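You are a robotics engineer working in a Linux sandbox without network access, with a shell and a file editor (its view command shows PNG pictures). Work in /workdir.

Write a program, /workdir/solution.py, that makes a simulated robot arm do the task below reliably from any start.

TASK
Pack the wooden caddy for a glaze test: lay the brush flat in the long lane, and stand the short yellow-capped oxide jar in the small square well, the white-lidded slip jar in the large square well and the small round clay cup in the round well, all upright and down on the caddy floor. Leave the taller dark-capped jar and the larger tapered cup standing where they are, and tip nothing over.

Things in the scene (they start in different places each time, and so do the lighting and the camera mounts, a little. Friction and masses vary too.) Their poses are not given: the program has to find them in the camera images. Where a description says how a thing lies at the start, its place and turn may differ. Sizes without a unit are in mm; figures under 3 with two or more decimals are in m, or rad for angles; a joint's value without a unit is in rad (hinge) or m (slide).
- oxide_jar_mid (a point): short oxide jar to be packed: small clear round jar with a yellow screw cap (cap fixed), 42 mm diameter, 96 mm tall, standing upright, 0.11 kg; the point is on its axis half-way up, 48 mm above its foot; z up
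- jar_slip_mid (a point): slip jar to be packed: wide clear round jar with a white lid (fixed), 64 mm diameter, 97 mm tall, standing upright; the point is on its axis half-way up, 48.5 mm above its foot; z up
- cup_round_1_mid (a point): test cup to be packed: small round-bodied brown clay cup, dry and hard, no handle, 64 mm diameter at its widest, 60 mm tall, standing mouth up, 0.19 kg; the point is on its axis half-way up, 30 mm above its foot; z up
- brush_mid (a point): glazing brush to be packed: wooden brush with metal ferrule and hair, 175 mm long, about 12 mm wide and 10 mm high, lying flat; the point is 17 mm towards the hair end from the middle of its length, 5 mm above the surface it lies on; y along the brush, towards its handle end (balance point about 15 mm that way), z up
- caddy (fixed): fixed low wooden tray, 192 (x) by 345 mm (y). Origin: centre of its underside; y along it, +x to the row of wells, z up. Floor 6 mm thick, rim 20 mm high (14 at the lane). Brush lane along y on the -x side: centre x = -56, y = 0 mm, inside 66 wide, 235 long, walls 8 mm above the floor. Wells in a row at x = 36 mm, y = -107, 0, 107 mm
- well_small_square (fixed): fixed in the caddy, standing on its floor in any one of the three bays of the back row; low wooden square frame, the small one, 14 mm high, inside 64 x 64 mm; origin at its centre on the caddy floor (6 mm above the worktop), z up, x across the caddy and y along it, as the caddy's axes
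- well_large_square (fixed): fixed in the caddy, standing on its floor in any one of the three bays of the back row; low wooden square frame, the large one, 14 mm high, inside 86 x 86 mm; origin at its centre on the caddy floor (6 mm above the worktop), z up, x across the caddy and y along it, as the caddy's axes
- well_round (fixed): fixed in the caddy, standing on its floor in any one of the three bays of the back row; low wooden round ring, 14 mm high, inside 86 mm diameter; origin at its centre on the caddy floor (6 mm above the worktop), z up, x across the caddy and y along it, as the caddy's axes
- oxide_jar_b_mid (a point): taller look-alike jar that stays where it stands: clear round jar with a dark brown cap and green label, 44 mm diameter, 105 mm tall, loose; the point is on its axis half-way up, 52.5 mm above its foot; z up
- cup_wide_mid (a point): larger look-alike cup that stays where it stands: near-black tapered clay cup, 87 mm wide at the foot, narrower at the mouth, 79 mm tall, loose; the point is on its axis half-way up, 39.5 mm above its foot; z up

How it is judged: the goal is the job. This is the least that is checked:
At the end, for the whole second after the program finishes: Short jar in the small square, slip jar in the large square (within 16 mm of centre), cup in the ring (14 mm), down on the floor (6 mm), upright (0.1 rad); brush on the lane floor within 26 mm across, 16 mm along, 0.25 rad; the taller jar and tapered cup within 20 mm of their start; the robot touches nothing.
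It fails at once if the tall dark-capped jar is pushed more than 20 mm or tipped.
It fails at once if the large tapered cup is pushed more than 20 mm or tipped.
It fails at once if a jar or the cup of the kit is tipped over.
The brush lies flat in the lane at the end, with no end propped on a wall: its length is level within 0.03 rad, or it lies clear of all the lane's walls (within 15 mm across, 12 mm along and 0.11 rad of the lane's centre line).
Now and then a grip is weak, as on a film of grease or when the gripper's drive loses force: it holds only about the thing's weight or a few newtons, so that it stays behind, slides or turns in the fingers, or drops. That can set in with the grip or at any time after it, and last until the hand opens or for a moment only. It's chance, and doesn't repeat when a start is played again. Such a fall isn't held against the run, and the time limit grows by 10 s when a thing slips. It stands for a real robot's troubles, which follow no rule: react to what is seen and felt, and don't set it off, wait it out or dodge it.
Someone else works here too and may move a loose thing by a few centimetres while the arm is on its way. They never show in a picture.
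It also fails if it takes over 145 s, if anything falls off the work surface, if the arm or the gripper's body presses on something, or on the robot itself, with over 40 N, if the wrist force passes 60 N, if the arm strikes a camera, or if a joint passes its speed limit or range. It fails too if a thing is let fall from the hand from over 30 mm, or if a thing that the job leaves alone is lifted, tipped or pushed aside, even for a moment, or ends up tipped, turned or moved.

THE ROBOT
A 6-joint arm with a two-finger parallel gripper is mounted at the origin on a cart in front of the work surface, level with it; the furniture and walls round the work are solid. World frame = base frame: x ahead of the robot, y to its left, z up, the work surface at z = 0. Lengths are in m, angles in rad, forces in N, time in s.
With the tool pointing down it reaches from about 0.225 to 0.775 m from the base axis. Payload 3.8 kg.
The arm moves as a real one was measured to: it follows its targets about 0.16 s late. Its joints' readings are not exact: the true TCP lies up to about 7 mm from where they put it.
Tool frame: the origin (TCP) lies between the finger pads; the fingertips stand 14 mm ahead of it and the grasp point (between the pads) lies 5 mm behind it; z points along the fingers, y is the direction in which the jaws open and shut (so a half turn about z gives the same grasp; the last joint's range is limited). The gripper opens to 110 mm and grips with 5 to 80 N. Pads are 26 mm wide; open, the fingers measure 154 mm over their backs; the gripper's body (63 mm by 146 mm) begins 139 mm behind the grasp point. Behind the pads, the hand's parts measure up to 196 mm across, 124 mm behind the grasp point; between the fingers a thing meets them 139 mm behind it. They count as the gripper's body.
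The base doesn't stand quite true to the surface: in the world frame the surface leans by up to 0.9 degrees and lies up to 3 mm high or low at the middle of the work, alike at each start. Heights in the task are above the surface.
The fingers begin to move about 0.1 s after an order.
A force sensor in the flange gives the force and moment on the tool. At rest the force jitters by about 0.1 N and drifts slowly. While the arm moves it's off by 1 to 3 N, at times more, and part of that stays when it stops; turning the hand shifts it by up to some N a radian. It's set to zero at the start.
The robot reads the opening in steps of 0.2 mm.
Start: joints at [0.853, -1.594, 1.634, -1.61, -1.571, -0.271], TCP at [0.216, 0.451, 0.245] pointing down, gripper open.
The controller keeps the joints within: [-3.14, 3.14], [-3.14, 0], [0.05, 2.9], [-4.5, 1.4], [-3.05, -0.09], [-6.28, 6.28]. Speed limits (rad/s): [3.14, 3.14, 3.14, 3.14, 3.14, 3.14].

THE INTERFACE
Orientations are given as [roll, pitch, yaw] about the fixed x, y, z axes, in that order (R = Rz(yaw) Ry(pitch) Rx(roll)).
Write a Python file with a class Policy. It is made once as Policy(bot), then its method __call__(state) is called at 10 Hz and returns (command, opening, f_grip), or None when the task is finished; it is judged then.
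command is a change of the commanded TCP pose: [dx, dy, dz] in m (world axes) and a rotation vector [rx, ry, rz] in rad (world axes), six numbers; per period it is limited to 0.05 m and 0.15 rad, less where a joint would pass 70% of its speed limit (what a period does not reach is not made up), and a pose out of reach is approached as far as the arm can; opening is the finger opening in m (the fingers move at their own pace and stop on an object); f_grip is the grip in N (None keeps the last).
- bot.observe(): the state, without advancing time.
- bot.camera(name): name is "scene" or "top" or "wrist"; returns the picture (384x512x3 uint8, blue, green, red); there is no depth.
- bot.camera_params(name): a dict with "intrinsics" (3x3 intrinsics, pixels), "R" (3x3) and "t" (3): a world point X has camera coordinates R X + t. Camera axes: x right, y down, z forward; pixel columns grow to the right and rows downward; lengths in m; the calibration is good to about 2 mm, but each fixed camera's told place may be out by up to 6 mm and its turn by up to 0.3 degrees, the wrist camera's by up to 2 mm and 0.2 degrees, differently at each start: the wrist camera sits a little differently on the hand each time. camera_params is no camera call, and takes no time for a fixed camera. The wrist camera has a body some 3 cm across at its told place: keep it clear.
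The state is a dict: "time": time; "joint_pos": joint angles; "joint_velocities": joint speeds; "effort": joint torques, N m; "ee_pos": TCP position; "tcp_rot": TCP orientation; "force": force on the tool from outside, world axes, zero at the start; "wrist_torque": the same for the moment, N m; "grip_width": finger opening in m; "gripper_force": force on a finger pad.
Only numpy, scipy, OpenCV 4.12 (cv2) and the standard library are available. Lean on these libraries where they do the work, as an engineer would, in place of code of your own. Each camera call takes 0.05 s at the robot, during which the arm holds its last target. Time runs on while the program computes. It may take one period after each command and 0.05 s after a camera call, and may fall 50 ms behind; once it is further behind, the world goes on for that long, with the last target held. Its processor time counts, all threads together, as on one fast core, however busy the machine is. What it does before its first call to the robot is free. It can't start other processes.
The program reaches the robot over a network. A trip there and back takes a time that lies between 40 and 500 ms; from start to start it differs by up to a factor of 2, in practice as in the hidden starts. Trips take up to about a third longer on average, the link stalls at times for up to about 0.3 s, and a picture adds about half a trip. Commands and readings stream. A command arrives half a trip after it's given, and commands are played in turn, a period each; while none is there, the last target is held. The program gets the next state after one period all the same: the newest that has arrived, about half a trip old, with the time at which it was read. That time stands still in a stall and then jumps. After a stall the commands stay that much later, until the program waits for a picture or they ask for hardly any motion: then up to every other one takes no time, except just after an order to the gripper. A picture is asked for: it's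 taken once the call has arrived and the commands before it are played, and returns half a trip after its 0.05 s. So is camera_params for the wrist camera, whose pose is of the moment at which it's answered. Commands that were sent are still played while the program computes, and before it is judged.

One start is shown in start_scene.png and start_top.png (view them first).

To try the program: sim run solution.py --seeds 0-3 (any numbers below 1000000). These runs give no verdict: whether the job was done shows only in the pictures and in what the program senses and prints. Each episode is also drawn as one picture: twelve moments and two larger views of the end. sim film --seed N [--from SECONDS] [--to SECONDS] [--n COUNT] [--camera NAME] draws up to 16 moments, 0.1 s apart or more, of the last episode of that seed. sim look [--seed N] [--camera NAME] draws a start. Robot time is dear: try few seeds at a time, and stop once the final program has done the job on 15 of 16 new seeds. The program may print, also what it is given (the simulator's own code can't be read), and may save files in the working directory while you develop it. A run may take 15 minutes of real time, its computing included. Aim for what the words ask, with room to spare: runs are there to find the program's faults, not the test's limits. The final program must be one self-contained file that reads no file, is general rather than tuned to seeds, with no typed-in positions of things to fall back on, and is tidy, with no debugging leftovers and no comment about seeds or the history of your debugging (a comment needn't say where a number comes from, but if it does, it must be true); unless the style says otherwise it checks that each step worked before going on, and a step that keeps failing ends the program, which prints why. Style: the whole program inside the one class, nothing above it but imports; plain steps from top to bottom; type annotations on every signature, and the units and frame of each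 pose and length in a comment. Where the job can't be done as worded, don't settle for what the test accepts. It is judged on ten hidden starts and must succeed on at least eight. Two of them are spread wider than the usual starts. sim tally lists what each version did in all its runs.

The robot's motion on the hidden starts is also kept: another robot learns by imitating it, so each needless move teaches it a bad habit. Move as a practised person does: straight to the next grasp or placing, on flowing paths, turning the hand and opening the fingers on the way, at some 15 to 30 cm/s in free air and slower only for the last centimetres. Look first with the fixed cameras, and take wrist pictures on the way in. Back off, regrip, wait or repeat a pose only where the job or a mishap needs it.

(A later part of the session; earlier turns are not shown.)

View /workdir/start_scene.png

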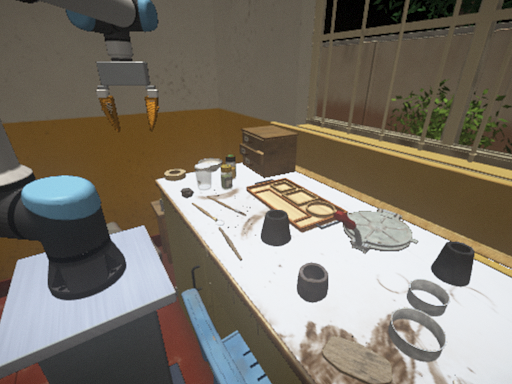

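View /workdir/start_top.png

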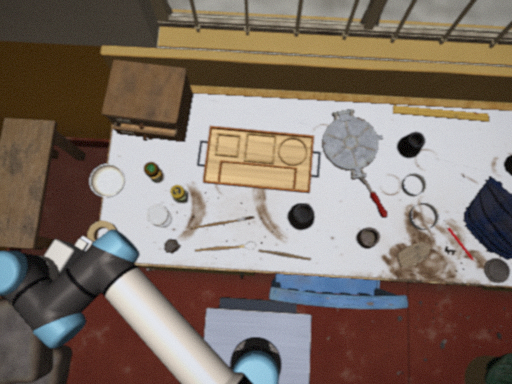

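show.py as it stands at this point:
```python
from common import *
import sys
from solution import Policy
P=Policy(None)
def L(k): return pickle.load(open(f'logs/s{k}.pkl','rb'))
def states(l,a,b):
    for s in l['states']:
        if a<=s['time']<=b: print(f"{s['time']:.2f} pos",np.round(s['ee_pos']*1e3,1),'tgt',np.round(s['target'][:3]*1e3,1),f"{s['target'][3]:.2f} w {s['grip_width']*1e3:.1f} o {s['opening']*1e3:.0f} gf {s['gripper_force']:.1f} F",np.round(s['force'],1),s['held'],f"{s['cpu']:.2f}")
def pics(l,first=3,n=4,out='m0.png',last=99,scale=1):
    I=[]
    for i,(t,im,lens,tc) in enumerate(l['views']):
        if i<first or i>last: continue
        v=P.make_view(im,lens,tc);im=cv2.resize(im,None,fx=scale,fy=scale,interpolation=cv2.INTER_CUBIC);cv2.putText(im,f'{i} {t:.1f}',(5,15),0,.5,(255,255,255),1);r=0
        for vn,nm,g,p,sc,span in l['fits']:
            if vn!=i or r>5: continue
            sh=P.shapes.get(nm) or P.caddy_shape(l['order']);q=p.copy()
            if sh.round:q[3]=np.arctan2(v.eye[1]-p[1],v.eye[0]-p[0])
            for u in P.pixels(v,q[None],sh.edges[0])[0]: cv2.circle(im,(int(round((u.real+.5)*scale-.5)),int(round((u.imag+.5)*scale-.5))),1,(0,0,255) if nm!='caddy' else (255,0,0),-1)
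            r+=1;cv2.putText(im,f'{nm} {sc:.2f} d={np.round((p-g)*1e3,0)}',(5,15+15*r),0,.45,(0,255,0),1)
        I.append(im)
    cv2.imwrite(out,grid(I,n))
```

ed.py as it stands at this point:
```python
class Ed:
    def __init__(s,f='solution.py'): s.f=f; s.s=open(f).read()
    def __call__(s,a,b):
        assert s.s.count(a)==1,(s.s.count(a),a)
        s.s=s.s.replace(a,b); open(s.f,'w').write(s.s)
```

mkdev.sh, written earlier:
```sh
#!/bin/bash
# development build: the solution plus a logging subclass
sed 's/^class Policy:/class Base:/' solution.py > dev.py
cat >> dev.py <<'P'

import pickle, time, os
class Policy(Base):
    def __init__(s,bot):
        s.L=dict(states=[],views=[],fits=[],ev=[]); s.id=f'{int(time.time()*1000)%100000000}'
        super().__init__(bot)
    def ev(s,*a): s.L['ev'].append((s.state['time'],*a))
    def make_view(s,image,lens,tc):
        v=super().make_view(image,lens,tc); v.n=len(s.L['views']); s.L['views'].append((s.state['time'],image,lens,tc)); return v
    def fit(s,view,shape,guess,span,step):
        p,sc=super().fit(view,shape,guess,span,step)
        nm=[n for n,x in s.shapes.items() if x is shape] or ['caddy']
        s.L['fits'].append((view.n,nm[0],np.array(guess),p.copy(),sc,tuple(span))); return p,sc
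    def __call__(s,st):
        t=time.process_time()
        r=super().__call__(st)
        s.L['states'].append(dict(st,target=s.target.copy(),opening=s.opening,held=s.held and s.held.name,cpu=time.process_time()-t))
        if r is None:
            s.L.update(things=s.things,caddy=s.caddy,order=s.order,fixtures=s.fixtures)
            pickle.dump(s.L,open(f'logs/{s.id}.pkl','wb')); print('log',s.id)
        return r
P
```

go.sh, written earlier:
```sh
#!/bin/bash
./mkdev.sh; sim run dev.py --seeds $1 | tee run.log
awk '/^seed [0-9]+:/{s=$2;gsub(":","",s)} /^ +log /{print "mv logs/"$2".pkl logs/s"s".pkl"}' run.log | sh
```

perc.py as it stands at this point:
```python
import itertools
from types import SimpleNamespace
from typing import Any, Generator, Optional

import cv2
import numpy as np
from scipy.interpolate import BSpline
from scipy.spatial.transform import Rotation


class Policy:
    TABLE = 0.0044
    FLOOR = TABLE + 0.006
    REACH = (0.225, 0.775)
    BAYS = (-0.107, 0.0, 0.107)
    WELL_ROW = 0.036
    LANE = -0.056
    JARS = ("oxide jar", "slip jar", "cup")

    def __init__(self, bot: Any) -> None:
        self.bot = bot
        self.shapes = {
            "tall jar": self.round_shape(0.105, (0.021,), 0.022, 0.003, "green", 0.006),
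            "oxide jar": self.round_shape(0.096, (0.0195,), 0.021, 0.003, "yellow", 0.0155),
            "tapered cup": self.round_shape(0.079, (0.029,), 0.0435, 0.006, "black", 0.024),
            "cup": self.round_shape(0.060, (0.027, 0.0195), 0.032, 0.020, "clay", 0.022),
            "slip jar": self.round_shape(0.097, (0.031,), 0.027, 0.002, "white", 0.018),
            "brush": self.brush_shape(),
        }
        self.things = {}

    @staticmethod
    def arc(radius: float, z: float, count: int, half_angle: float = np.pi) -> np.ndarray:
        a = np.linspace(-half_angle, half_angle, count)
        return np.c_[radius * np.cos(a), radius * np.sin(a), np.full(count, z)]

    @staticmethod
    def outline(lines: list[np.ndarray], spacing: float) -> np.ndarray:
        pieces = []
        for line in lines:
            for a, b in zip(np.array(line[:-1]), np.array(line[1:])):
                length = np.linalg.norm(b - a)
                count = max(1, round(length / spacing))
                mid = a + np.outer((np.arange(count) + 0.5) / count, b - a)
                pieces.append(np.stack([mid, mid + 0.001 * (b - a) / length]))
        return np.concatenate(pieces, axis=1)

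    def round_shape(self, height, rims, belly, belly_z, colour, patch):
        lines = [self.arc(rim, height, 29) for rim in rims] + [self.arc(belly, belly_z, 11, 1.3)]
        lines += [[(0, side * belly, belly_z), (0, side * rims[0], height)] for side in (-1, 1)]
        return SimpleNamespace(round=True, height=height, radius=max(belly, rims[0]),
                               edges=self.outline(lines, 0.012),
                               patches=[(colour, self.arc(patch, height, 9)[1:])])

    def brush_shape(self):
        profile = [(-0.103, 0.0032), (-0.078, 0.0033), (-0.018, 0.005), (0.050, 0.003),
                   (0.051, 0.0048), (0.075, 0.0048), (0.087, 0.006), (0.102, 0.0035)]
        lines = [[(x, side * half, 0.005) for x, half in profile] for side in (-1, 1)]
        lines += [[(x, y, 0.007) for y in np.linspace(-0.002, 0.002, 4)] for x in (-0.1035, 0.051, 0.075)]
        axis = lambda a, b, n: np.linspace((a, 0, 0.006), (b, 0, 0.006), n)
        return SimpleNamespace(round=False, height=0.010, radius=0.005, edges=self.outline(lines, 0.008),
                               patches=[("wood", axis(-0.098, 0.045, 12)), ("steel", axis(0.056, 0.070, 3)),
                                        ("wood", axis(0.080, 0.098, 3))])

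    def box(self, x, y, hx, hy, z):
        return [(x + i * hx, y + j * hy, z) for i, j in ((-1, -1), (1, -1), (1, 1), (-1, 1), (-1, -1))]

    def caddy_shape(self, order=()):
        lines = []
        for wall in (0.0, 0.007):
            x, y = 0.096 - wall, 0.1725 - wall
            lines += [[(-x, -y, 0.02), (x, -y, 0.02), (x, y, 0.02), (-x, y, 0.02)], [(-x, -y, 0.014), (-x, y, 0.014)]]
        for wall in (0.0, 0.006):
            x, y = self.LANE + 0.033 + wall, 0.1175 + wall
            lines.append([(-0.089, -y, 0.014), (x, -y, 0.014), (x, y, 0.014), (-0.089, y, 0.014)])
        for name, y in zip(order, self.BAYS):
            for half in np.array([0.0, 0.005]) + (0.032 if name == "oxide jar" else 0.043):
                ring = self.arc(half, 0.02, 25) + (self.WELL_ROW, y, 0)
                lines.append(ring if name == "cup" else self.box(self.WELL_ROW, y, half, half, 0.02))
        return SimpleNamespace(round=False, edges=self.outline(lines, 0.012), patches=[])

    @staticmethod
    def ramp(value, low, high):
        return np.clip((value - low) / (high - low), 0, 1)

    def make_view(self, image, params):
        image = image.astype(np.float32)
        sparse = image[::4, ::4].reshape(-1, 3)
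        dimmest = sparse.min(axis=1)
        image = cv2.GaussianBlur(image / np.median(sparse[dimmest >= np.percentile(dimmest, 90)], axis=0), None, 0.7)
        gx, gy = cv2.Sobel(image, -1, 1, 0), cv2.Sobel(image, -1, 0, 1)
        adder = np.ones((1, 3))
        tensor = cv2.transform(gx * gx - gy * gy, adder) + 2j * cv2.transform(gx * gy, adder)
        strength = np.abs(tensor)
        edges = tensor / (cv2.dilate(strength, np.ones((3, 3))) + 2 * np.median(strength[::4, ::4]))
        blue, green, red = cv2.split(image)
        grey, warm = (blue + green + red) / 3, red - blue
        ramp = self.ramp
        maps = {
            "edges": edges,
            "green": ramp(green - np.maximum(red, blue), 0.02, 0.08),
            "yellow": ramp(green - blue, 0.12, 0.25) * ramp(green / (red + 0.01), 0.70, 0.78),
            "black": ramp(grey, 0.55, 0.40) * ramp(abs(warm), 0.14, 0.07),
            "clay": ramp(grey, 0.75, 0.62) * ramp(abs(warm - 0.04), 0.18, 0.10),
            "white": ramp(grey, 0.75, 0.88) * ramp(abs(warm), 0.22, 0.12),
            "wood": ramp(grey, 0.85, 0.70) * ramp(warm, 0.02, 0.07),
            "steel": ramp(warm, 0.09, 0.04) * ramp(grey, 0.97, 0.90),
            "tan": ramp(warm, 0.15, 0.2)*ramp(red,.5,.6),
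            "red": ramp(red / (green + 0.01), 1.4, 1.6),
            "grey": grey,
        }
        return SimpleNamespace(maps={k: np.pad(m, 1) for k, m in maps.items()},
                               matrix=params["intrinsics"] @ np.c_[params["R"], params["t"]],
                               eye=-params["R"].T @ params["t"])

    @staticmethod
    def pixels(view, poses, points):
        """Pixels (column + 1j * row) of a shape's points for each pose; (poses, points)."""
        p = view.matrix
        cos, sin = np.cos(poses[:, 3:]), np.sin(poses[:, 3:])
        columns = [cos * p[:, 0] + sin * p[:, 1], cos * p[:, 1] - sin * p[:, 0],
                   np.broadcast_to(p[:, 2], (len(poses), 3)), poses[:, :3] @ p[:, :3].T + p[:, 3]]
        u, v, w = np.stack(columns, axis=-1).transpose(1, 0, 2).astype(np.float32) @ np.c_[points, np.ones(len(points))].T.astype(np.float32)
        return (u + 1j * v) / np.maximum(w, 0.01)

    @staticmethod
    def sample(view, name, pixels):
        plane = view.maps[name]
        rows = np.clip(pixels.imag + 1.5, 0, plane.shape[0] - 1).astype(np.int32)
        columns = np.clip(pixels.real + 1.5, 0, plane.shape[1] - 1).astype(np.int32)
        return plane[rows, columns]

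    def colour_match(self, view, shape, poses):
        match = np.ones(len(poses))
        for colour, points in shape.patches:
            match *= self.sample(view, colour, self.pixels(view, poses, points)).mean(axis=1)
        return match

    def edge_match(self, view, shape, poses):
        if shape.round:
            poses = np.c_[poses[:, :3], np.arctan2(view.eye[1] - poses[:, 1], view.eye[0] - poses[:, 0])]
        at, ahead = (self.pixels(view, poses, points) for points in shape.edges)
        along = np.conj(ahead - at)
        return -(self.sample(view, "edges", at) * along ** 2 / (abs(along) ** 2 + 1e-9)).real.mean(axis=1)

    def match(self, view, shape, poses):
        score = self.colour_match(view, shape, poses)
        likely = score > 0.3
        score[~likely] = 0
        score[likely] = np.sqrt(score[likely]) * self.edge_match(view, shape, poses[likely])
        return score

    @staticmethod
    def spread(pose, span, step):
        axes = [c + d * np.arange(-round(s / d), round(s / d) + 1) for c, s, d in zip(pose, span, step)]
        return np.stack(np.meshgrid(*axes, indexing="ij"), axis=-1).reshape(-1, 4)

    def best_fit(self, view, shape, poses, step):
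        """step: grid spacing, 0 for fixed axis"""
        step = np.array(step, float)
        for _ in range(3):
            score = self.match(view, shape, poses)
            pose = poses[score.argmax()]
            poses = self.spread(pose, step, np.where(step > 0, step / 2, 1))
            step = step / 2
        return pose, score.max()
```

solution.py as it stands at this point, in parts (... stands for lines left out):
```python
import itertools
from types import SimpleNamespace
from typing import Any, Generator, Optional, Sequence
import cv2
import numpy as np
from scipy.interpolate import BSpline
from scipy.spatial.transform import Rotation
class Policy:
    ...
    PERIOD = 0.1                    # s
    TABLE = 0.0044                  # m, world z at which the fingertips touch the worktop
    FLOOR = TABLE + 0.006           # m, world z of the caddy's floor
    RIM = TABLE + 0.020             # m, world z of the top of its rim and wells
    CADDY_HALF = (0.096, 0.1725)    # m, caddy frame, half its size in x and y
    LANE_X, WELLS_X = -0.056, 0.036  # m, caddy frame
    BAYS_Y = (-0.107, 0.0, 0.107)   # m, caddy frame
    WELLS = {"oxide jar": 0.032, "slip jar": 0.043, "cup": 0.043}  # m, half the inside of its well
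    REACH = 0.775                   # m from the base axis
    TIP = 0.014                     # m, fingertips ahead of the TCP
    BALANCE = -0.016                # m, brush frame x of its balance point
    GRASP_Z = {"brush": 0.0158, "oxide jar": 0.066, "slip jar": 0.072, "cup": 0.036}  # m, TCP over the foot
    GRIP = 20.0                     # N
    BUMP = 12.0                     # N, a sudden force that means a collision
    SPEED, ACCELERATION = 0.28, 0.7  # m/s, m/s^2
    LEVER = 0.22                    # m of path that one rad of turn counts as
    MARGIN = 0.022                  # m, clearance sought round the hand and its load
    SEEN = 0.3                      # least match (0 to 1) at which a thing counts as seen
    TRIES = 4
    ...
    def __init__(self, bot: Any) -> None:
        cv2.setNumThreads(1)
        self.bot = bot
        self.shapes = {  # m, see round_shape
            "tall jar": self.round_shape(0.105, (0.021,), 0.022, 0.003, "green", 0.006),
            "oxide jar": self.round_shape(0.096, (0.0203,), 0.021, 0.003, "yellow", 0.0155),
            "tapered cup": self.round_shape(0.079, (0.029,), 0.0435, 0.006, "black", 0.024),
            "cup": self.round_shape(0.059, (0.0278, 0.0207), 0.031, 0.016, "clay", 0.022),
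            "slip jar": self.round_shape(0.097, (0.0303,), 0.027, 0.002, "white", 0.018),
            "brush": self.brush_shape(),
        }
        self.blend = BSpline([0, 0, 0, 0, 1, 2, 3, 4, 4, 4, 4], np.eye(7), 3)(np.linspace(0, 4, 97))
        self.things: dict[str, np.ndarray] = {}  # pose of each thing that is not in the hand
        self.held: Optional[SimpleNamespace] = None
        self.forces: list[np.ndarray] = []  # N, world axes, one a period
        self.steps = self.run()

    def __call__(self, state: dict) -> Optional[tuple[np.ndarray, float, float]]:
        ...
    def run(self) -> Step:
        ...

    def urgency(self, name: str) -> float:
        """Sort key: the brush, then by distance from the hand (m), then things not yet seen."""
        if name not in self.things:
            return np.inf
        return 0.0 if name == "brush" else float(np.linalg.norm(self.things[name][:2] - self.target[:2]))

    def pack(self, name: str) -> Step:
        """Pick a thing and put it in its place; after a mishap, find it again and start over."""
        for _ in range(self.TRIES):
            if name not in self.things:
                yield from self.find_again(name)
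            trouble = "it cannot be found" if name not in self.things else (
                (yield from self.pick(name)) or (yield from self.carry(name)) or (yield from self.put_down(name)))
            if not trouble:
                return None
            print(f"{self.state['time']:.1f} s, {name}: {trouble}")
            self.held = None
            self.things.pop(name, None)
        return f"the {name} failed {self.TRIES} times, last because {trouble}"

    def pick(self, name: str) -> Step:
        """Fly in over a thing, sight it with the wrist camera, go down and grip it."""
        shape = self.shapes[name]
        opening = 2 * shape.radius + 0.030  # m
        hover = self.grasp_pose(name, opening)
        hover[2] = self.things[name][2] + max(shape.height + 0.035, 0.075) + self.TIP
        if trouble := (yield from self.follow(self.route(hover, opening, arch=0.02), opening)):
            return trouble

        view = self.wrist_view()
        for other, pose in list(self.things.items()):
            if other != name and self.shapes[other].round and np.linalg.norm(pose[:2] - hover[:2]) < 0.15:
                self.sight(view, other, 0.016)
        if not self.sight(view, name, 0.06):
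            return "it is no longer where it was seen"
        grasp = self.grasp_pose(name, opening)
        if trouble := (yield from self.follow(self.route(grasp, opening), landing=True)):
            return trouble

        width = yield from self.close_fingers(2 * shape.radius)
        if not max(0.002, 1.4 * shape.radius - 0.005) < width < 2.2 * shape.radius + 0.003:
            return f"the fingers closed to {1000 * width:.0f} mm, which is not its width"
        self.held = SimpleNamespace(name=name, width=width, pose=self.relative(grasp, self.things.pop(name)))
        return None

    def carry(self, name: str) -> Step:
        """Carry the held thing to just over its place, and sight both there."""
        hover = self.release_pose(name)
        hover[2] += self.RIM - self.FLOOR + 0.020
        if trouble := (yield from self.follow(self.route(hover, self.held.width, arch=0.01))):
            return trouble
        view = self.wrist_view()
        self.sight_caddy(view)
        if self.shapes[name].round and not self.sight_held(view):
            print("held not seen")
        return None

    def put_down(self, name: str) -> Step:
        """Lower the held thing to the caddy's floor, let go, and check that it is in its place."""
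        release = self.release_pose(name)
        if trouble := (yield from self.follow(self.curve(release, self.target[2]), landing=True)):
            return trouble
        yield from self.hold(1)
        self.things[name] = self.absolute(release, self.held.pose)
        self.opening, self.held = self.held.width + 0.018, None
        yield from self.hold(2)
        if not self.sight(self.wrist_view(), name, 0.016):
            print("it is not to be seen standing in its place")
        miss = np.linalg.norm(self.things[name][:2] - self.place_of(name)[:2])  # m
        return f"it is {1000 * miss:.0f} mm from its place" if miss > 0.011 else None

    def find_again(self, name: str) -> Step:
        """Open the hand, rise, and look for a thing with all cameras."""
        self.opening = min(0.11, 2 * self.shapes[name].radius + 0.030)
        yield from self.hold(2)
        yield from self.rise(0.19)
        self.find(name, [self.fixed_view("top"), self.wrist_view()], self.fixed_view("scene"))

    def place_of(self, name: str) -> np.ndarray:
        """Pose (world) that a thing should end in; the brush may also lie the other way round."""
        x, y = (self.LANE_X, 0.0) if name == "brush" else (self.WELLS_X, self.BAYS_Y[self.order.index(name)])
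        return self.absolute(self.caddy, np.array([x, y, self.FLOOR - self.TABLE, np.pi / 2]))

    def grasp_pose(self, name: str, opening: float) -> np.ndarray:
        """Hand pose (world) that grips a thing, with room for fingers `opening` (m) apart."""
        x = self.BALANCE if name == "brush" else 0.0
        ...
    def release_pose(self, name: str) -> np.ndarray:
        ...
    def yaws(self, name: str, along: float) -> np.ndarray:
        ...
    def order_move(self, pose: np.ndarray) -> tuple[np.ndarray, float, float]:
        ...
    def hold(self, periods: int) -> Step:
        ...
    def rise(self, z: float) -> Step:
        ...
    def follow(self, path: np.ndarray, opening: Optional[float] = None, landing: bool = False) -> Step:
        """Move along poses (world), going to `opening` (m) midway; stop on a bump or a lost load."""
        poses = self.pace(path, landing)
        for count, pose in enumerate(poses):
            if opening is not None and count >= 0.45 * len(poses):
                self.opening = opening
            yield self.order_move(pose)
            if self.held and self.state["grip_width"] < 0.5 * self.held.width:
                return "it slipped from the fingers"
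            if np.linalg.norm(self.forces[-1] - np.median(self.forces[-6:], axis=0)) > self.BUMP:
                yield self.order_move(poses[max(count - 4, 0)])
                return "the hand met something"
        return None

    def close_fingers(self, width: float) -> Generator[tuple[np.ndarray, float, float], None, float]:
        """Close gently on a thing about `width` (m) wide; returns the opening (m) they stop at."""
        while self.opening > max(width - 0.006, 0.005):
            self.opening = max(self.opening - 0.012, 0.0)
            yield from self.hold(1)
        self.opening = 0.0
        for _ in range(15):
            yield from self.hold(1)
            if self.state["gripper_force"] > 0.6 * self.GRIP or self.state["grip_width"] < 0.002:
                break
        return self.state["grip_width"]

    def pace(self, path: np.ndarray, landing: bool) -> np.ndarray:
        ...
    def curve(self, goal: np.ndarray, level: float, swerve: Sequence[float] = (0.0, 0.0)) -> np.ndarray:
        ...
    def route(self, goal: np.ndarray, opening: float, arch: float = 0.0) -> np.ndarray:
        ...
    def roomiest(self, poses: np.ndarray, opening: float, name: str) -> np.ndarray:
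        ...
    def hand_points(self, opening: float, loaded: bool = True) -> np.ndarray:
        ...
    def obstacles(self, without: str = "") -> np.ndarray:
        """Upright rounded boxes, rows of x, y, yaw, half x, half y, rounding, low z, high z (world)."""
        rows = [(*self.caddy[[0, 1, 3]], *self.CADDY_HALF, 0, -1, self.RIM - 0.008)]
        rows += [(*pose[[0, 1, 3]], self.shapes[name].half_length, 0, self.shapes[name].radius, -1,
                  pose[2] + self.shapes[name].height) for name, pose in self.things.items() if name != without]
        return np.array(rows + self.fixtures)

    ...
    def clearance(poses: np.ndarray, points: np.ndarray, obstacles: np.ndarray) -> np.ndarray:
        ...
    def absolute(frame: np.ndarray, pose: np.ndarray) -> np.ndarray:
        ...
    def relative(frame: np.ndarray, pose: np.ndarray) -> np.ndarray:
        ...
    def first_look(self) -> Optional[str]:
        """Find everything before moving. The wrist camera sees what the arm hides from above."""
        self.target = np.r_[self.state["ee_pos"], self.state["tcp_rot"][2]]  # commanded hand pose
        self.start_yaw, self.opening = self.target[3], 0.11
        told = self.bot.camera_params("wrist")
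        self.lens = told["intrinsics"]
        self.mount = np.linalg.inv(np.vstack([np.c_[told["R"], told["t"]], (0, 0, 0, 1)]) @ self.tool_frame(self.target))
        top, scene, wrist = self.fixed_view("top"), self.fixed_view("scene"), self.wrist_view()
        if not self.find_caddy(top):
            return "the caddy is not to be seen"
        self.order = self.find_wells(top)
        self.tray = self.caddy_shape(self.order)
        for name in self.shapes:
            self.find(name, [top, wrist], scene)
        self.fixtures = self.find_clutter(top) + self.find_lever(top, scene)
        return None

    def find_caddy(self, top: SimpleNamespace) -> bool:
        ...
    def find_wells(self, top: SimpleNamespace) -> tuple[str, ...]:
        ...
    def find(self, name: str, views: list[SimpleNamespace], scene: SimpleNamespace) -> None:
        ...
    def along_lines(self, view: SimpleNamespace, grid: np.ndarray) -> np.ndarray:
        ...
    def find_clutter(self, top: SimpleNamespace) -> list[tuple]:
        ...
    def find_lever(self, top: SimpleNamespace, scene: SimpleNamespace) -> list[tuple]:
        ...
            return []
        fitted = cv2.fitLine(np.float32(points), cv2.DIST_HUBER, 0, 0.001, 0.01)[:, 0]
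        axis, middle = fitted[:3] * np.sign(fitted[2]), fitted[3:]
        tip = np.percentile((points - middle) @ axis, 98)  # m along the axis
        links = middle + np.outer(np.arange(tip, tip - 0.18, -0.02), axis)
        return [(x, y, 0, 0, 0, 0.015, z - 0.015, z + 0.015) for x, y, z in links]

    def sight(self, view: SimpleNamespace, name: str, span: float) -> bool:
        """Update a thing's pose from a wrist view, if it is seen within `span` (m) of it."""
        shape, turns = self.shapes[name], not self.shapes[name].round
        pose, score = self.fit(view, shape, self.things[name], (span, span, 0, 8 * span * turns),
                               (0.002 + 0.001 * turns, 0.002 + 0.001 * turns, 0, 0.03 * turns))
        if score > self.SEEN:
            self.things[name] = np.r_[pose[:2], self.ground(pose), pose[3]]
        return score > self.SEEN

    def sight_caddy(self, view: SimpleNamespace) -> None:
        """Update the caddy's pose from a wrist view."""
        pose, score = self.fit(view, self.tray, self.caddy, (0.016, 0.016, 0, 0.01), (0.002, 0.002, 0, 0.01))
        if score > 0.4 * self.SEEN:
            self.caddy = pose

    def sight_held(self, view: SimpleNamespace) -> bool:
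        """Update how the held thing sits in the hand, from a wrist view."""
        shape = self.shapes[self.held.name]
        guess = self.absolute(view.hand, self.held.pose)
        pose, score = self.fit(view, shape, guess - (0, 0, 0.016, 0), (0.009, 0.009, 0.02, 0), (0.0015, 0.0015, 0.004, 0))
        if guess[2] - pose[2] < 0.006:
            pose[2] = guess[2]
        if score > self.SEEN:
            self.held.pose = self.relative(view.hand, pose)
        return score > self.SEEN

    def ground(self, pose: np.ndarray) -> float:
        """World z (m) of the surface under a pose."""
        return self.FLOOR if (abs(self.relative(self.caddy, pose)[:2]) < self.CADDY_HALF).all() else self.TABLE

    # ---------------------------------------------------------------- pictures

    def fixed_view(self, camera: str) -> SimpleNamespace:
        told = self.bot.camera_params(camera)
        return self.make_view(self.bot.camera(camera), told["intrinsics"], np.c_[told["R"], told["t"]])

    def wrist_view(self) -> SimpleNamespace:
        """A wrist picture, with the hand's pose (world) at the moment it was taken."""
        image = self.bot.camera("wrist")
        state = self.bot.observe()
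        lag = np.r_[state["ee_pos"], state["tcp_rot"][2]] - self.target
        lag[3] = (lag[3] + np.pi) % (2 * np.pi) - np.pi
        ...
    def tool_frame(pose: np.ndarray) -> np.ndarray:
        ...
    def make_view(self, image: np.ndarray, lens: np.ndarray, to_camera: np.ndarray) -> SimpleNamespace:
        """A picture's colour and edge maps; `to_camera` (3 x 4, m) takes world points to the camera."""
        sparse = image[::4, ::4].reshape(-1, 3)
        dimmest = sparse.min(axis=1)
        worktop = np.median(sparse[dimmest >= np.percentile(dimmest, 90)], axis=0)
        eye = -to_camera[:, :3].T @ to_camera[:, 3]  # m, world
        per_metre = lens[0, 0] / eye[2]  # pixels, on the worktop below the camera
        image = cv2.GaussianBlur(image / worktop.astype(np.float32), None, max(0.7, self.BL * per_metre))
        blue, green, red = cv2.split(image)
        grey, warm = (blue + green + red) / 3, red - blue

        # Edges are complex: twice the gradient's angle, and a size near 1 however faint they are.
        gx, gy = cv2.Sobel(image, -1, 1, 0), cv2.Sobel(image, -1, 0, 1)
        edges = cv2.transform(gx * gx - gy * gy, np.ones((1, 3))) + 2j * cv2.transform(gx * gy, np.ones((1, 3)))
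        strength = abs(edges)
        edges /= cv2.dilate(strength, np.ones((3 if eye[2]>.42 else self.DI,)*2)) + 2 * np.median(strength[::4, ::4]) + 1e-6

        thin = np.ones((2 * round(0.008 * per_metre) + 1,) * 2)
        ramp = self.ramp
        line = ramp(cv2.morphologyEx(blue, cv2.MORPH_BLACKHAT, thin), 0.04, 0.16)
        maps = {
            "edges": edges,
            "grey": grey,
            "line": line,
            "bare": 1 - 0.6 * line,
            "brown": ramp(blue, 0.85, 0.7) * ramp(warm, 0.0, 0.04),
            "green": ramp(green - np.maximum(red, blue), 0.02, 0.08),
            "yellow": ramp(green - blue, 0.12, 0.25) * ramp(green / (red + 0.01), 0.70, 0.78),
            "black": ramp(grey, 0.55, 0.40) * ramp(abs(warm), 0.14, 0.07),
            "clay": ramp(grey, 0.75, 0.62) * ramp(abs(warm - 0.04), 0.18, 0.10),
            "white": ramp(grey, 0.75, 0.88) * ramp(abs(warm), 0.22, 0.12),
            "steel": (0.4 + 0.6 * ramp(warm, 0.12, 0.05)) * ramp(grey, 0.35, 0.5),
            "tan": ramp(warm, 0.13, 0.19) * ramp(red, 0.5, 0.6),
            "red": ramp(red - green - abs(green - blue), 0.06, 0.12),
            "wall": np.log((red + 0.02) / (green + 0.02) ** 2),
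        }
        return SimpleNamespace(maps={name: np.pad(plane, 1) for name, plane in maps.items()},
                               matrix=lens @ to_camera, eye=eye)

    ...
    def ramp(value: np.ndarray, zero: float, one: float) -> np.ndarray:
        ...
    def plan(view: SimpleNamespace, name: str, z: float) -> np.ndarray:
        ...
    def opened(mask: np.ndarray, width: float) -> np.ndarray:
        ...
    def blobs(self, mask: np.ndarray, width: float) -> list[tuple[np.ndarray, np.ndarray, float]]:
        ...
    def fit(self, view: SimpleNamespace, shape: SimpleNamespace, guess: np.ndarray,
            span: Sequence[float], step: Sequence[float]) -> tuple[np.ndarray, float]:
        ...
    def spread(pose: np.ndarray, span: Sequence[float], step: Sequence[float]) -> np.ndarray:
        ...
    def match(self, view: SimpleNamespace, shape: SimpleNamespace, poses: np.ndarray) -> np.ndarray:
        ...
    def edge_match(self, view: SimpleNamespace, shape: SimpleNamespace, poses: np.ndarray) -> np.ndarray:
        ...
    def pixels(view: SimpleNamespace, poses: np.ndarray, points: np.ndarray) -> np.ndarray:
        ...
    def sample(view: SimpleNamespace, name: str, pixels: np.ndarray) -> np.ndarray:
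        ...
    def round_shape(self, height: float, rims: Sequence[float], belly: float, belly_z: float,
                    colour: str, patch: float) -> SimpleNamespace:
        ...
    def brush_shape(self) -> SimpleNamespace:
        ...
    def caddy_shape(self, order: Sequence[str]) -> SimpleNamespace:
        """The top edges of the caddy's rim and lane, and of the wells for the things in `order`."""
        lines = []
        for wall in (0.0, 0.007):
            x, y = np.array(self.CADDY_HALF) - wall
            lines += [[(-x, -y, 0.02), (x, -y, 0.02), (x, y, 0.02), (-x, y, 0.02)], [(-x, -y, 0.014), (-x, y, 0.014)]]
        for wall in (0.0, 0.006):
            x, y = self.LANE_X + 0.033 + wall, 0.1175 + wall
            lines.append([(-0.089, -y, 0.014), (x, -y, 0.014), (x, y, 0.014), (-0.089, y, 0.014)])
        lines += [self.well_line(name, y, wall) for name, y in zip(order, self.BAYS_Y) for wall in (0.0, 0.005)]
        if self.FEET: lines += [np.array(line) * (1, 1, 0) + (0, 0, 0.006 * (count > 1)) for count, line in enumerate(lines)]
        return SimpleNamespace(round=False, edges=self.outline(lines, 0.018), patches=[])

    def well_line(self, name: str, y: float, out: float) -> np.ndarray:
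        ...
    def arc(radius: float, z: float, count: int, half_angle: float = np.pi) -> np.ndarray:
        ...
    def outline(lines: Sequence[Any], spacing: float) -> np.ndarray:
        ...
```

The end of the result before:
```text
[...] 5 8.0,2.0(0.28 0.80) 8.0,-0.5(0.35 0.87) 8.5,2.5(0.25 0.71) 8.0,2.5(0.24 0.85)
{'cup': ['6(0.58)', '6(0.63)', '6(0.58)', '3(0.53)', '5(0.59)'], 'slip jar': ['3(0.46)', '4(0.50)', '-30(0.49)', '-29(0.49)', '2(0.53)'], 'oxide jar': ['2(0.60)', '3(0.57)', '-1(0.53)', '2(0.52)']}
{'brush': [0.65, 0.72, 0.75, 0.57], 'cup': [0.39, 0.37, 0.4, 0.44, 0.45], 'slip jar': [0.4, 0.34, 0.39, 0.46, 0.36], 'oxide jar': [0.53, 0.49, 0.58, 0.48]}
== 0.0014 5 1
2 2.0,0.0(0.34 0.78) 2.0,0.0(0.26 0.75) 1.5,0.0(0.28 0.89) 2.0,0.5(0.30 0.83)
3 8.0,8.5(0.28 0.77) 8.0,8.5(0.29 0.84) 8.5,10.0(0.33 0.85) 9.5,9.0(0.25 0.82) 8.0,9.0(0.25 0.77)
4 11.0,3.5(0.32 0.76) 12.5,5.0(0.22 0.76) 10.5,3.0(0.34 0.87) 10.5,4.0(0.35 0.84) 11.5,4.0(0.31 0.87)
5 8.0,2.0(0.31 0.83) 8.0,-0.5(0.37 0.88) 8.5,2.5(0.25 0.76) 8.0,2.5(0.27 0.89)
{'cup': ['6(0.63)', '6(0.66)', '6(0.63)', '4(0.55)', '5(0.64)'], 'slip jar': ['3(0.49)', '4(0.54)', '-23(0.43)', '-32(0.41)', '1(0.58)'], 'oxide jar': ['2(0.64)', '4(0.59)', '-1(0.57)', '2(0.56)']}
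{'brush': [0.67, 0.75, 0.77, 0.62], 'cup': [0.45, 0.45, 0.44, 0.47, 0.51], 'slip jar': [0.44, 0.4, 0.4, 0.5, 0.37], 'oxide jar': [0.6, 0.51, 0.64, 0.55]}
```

```bash
cd /workdir; export OMP_NUM_THREADS=1 OPENBLAS_NUM_THREADS=1; cat > t7.py <<'E'
from show import *
LL={k:L(k) for k in (2,3,4,5)}
P=Policy(None)
for name,x0,col,pr in [('cup',[.060,.0278,.0207,.031,.016],'clay',.022),('slip jar',[.097,.0303,.025,.027,.002],'white',.018),('oxide jar',[.096,.0203,None,.021,.003],'yellow',.0155)]:
  D=[]
  for k,l in LL.items():
    for vn,nm,g,p,sc,span in l['fits']:
      if nm!=name or vn<3 or span[0]==.012: continue
      if span[2]>0: D.append((P.make_view(*l['views'][vn][1:]),g+(0,0,.016,0),'h'))
      elif span[0]==.06: D.append((P.make_view(*l['views'][vn][1:]),p,'v'))
  def ev(x,verbose=False):
    sh=P.round_shape(x[0],[r for r in x[1:3] if r],x[3],x[4],col,pr)
    R=[P.fit(v,sh,g,(.007,.007,0,0),(.001,.001,0,0)) for v,g,_ in D]
    if verbose:
      for (v,g,t),(q,s) in zip(D,R):
        d=v.eye[:2]-g[:2];d/=np.linalg.norm(d);print(f'{t} {s:.2f} {(q-g)[:2]@d*1e3:.1f}',end=' | ')
      print()
    return np.mean([r[1] for r in R])
  x=list(x0);b=ev(x,1)
  for it in range(3):
    for i,st in ((1,.0004),(2,.0005),(3,.001),(4,.004)):
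      if x[i] is None: continue
      for d in (-2,-1,1,2):
        y=list(x);y[i]+=d*st
        if y[4]<0: continue
        e=ev(y)
        if e>b:b,x=e,y
  print(name,x,b);ev(x,1)
  if name=='slip jar': y=list(x);y[2]=None;print(ev(y,1))
E
python3 t7.py
```

```text
v 0.47 2.1 | h 0.55 3.5 | v 0.48 1.7 | h 0.50 3.7 | v 0.48 0.8 | h 0.50 0.6 | v 0.51 -2.9 | h 0.60 -2.0 | v 0.52 1.4 | h 0.53 2.9 | 
cup [0.06, 0.0286, 0.0217, 0.032, 0.02] 0.6278826892375946
v 0.60 2.4 | h 0.63 3.8 | v 0.64 2.5 | h 0.68 3.0 | v 0.65 0.1 | h 0.62 -0.3 | v 0.67 -2.4 | h 0.54 -1.1 | v 0.64 2.0 | h 0.61 2.9 | 
v 0.44 1.1 | h 0.42 -0.5 | v 0.47 -0.5 | h 0.50 -0.2 | v 0.45 1.3 | h 0.40 -0.8 | v 0.46 -1.0 | h 0.39 -0.6 | v 0.42 0.1 | h 0.46 1.0 | 
slip jar [0.097, 0.0307, 0.0235, 0.026000000000000002, 0.002] 0.5686004042625428
v 0.54 0.5 | h 0.59 0.3 | v 0.51 0.3 | h 0.61 0.8 | v 0.57 0.3 | h 0.55 0.7 | v 0.64 0.1 | h 0.52 1.0 | v 0.55 0.3 | h 0.60 1.3 | 
v 0.54 0.3 | h 0.59 0.3 | v 0.51 0.3 | h 0.63 0.5 | v 0.55 0.3 | h 0.51 0.7 | v 0.64 0.1 | h 0.49 0.7 | v 0.52 0.3 | h 0.58 1.3 | 
0.5580598145723343
v 0.60 1.2 | h 0.61 2.0 | v 0.57 -1.7 | h 0.57 -0.7 | v 0.64 -0.2 | h 0.59 1.0 | v 0.56 -0.8 | h 0.56 -0.1 | 
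oxide jar [0.096, 0.0207, None, 0.022000000000000002, 0.019] 0.6569647043943405
v 0.77 1.4 | h 0.73 2.3 | v 0.60 -1.7 | h 0.64 -1.0 | v 0.67 0.1 | h 0.51 0.8 | v 0.72 -0.4 | h 0.61 -0.1 |
```

```bash
cd /workdir; export OMP_NUM_THREADS=1 OPENBLAS_NUM_THREADS=1; python3 - <<'E'
from ed import Ed
import re
rep=Ed()
rep('(0.096, (0.0203,), 0.021, 0.003,','(0.096, (0.0206,), 0.022, 0.012,')
rep('(0.059, (0.0278, 0.0207), 0.031, 0.016,','(0.060, (0.0284, 0.0214), 0.032, 0.020,')
rep('(0.097, (0.0303,), 0.027,','(0.097, (0.0307,), 0.026,')
rep("self.BL *","0.001 *")
rep("np.ones((3 if eye[2]>.42 else self.DI,)*2))","np.ones((3, 3)))")
rep("    BL=.001\n    DI=3\n    FEET=1\n","")
rep("        if self.FEET: lines +=","        lines +=")
rep('''"""The top edges of the caddy's rim''','''"""The top and foot edges of the caddy's rim''')
a=rep.s.index("    def pack(");b=rep.s.index("    def place_of(")
rep(rep.s[a:b],'''    def pack(self, name: str) -> Step:
        """Pick a thing and put it in its place; after a mishap, take up from where things stand."""
        for _ in range(self.TRIES):
            trouble = None
            if not self.held and name not in self.things:
                trouble = yield from self.find_again(name)
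            if not self.held and not trouble:
                trouble = yield from self.pick(name)
            trouble = trouble or (yield from self.carry(name)) or (yield from self.put_down(name))
            if not trouble:
                return None
            print(f"{self.state['time']:.1f} s, {name}: {trouble}")
            self.things.pop(name, None)
        return f"the {name} failed {self.TRIES} times, last because {trouble}"

    def pick(self, name: str) -> Step:
        """Fly in over a thing, sight it with the wrist camera, go down and grip it."""
        shape = self.shapes[name]
        opening = 2 * shape.radius + 0.030  # m
        hover = self.grasp_pose(name, opening)
        hover[2] = self.things[name][2] + max(shape.height + 0.035, 0.075) + self.TIP
        if trouble := (yield from self.follow(self.route(hover, opening, arch=0.02), opening)):
            return trouble

        view = self.wrist_view()
        for other, pose in list(self.things.items()):
            if other != name and self.shapes[other].round and np.linalg.norm(pose[:2] - hover[:2]) < 0.15:
                self.sight(view, other, 0.016)
        if not self.sight(view, name, 0.06):
            return "it is no longer where it was seen"
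        grasp = self.grasp_pose(name, opening)
        if trouble := (yield from self.follow(self.route(grasp, opening), landing=True)):
            return trouble

        if trouble := (yield from self.close_fingers(2 * shape.radius)):
            return trouble
        self.held = SimpleNamespace(name=name, width=self.state["grip_width"],  # m
                                    pose=self.relative(grasp, self.things.pop(name)))  # in the hand pose's frame
        return None

    def carry(self, name: str) -> Step:
        """Carry the held thing to just over its place, and sight both there."""
        hover = self.release_pose(name)
        hover[2] += self.RIM - self.FLOOR + 0.020
        if trouble := (yield from self.follow(self.route(hover, self.held.width, arch=0.01))):
            return trouble
        view = self.wrist_view()
        self.sight_caddy(view)
        if self.shapes[name].round:
            self.sight_held(view)
        return None

    def put_down(self, name: str) -> Step:
        """Lower the held thing to the caddy's floor, let go, and check that it is in its place."""
        release = self.release_pose(name)
        if trouble := (yield from self.follow(self.curve(release, self.target[2]), landing=True)):
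            return trouble
        yield from self.hold(1)
        self.things[name] = self.absolute(release, self.held.pose)
        self.opening, self.held = self.held.width + 0.018, None
        yield from self.hold(2)
        if not self.sight(self.wrist_view(), name, 0.016, by_colour=False):
            return "it is not to be seen in its place"
        miss = np.linalg.norm(self.things[name][:2] - self.place_of(name)[:2])  # m
        return f"it is {1000 * miss:.0f} mm from its place" if miss > 0.012 else None

    def find_again(self, name: str) -> Step:
        """Open the empty hand, rise, and look for a thing with all cameras."""
        self.opening = min(0.11, 2 * self.shapes[name].radius + 0.030)
        yield from self.hold(2)
        yield from self.rise(0.19)
        self.find(name, [self.fixed_view("top"), self.wrist_view()], self.fixed_view("scene"))
        return None if name in self.things else "it cannot be found"

''')
a=rep.s.index("    def close_fingers(");b=rep.s.index("    def pace(")
rep(rep.s[a:b],'''    def close_fingers(self, width: float) -> Step:
        """Close gently on a thing about `width` (m) wide; open and close again if the grip is weak."""
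        for _ in range(3):
            while self.opening > max(width - 0.006, 0.005):
                self.opening = max(self.opening - 0.012, 0.0)
                yield from self.hold(1)
            self.opening = 0.0
            for _ in range(10):
                yield from self.hold(1)
                if self.state["gripper_force"] > 0.7 * self.GRIP:
                    break
            if not max(0.002, 0.7 * width - 0.005) < self.state["grip_width"] < 1.15 * width + 0.003:
                return f"the fingers closed to {1000 * self.state['grip_width']:.0f} mm, which is not its width"
            if self.state["gripper_force"] > 0.7 * self.GRIP:
                return None
            self.opening = width + 0.02
            yield from self.hold(4)
        return "the grip stays weak"

''')
rep('''                return "it slipped from the fingers"''','''                self.held = None
                return "it slipped from the fingers"''')
rep('''    def sight(self, view: SimpleNamespace, name: str, span: float) -> bool:''','''    def sight(self, view: SimpleNamespace, name: str, span: float, by_colour: bool = True) -> bool:''')
rep('''        shape, turns = self.shapes[name], not self.shapes[name].round
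''','''        shape, turns = self.shapes[name], not self.shapes[name].round
        if not by_colour:
            shape = SimpleNamespace(**{**vars(shape), "patches": []})
''')
rep('''            self.things[name] = np.r_[pose[:2], self.ground(pose), pose[3]]
        return score > self.SEEN
''','''            self.things[name] = np.r_[pose[:2], self.ground(pose), pose[3]]
            self.sighted.add(name)
        return score > self.SEEN
''')
a=rep.s.index("    def sight_caddy(");b=rep.s.index("    def ground(")
rep(rep.s[a:b],'''    def sight_caddy(self, view: SimpleNamespace) -> None:
        """Update the caddy's pose from a wrist view.

        The first shift is the top camera's error, so it also goes for all that only it has seen.
        """
        first = "caddy" not in self.sighted
        span = (0.018, 0.018, 0, 0.024) if first else (0.002, 0.002, 0, 0)
        pose, score = self.fit(view, self.tray, self.caddy, span, (0.002, 0.002, 0, 0.012 * first))
        if score > 0.5 * self.SEEN:
            if first:
                shift = (pose - self.caddy)[:2]  # m, world
                self.fixtures[:, :2] += shift
                for name in self.things.keys() - self.sighted:
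                    self.things[name][:2] += shift
            self.caddy = pose
            self.sighted.add("caddy")

    def sight_held(self, view: SimpleNamespace) -> None:
        """Update how the held jar or cup sits in the hand: it may have slid down in the fingers."""
        shape, guess = self.shapes[self.held.name], self.absolute(view.hand, self.held.pose)
        pose, score = self.fit(view, shape, guess, (0.004, 0.004, 0, 0), (0.001, 0.001, 0, 0))
        slid, slid_score = self.fit(view, shape, guess - (0, 0, 0.026, 0), (0.003, 0.003, 0.018, 0), (0.0015, 0.0015, 0.003, 0))
        if slid_score > score + 0.05:
            pose, score = slid - (0, 0, 0.003, 0), slid_score  # reckoned low: better a hair's drop than a push
        if score > self.SEEN:
            self.held.pose = self.relative(view.hand, pose)

''')
rep("self.fixtures = self.find_clutter(top) + self.find_lever(top, scene)","self.fixtures = np.reshape(self.find_clutter(top) + self.find_lever(top, scene), (-1, 8))  # see obstacles")
rep("return np.array(rows + self.fixtures)","return np.vstack([rows, self.fixtures])")
rep('''        self.held: Optional''','''        self.sighted: set[str] = set()  # what the wrist camera has seen from close by
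        self.held: Optional''')
E
sed -i 's/nm=\[n for n,x in s.shapes.items() if x is shape\]/nm=[n for n,x in s.shapes.items() if x.edges is shape.edges]/' mkdev.sh
python3 t2.py 'range(24)' >/dev/null; ./go.sh 6-13
```

View /workdir/m1.png

```text
seed 6: ran (30.67 s, 0.53 s of it while the program computed)
  peaks (forces smoothed over 0.04 s; joint_speed as a share of its limit): {'wrist_N': 5.54, 'joint_speed': 0.32}
  printed:
    Packed: each thing was seen in its place.
    log 24240349
seed 7: ran (30.95 s, 0.52 s of it while the program computed)
  peaks (forces smoothed over 0.04 s; joint_speed as a share of its limit): {'wrist_N': 5.25, 'joint_speed': 0.3}
  printed:
    Packed: each thing was seen in its place.
    log 24240331
seed 8: ran (16.54 s, 0.53 s of it while the program computed)
  peaks (forces smoothed over 0.04 s; joint_speed as a share of its limit): {'wrist_N': 4.43, 'joint_speed': 0.29}; upsets: ['oxide_jar was moved 16 mm at 9.0 s']
  printed:
    12.1 s, oxide jar: it slipped from the fingers
    13.0 s, oxide jar: it cannot be found
    13.9 s, oxide jar: it cannot be found
    14.6 s, oxide jar: it cannot be found
    Stopped: the oxide jar failed 4 times, last because it cannot be found.
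    log 24240244
seed 9: ran (34.18 s, 0.69 s of it while the program computed)
  peaks (forces smoothed over 0.04 s; joint_speed as a share of its limit): {'wrist_N': 5.3, 'joint_speed': 0.27}; upsets: ['oxide_jar was moved 22 mm at 19.5 s']
  printed:
    5.2 s, brush: it slipped from the fingers
    Packed: each thing was seen in its place.
    log 24240374
seed 10: ran (47.7 s, 0.75 s of it while the program computed)
  peaks (forces smoothed over 0.04 s; joint_speed as a share of its limit): {'wrist_N': 4.98, 'joint_speed': 0.32}
  printed:
    7.2 s, brush: it is 14 mm from its place
    13.2 s, brush: it is 13 mm from its place
    31.0 s, oxide jar: it slipped from the fingers
    Packed: each thing was seen in its place.
    log 24263900
seed 11: ran (10.13 s, 0.81 s of it while the program computed)
  peaks (forces smoothed over 0.04 s; joint_speed as a share of its limit): {'wrist_N': 1.59, 'joint_speed': 0.24}
  printed:
    5.6 s, brush: it slipped from the fingers
    6.7 s, brush: it cannot be found
    7.6 s, brush: it cannot be found
    8.3 s, brush: it cannot be found
    Stopped: the brush failed 4 times, last because it cannot be found.
    log 24269563
seed 12: ran (30.29 s, 0.56 s of it while the program computed)
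  peaks (forces smoothed over 0.04 s; joint_speed as a share of its limit): {'wrist_N': 4.94, 'joint_speed': 0.27}
  printed:
    Packed: each thing was seen in its place.
    log 24270172
seed 13: ran (30.45 s, 0.43 s of it while the program computed)
  peaks (forces smoothed over 0.04 s; joint_speed as a share of its limit): {'wrist_N': 4.97, 'joint_speed': 0.35}; upsets: ['oxide_jar was moved 32 mm at 3.1 s']
  printed:
    Packed: each thing was seen in its place.
    log 24280918
seed 6 drawn, picture: /workdir/pics/film_44_6.png
seed 7 drawn, picture: /workdir/pics/film_44_7.png
seed 8 drawn, picture: /workdir/pics/film_44_8.png
seed 9 drawn, picture: /workdir/pics/film_44_9.png
seed 10 drawn, picture: /workdir/pics/film_44_10.png
seed 11 drawn, picture: /workdir/pics/film_44_11.png
seed 12 drawn, picture: /workdir/pics/film_44_12.png
seed 13 drawn, picture: /workdir/pics/film_44_13.png
8 run
```

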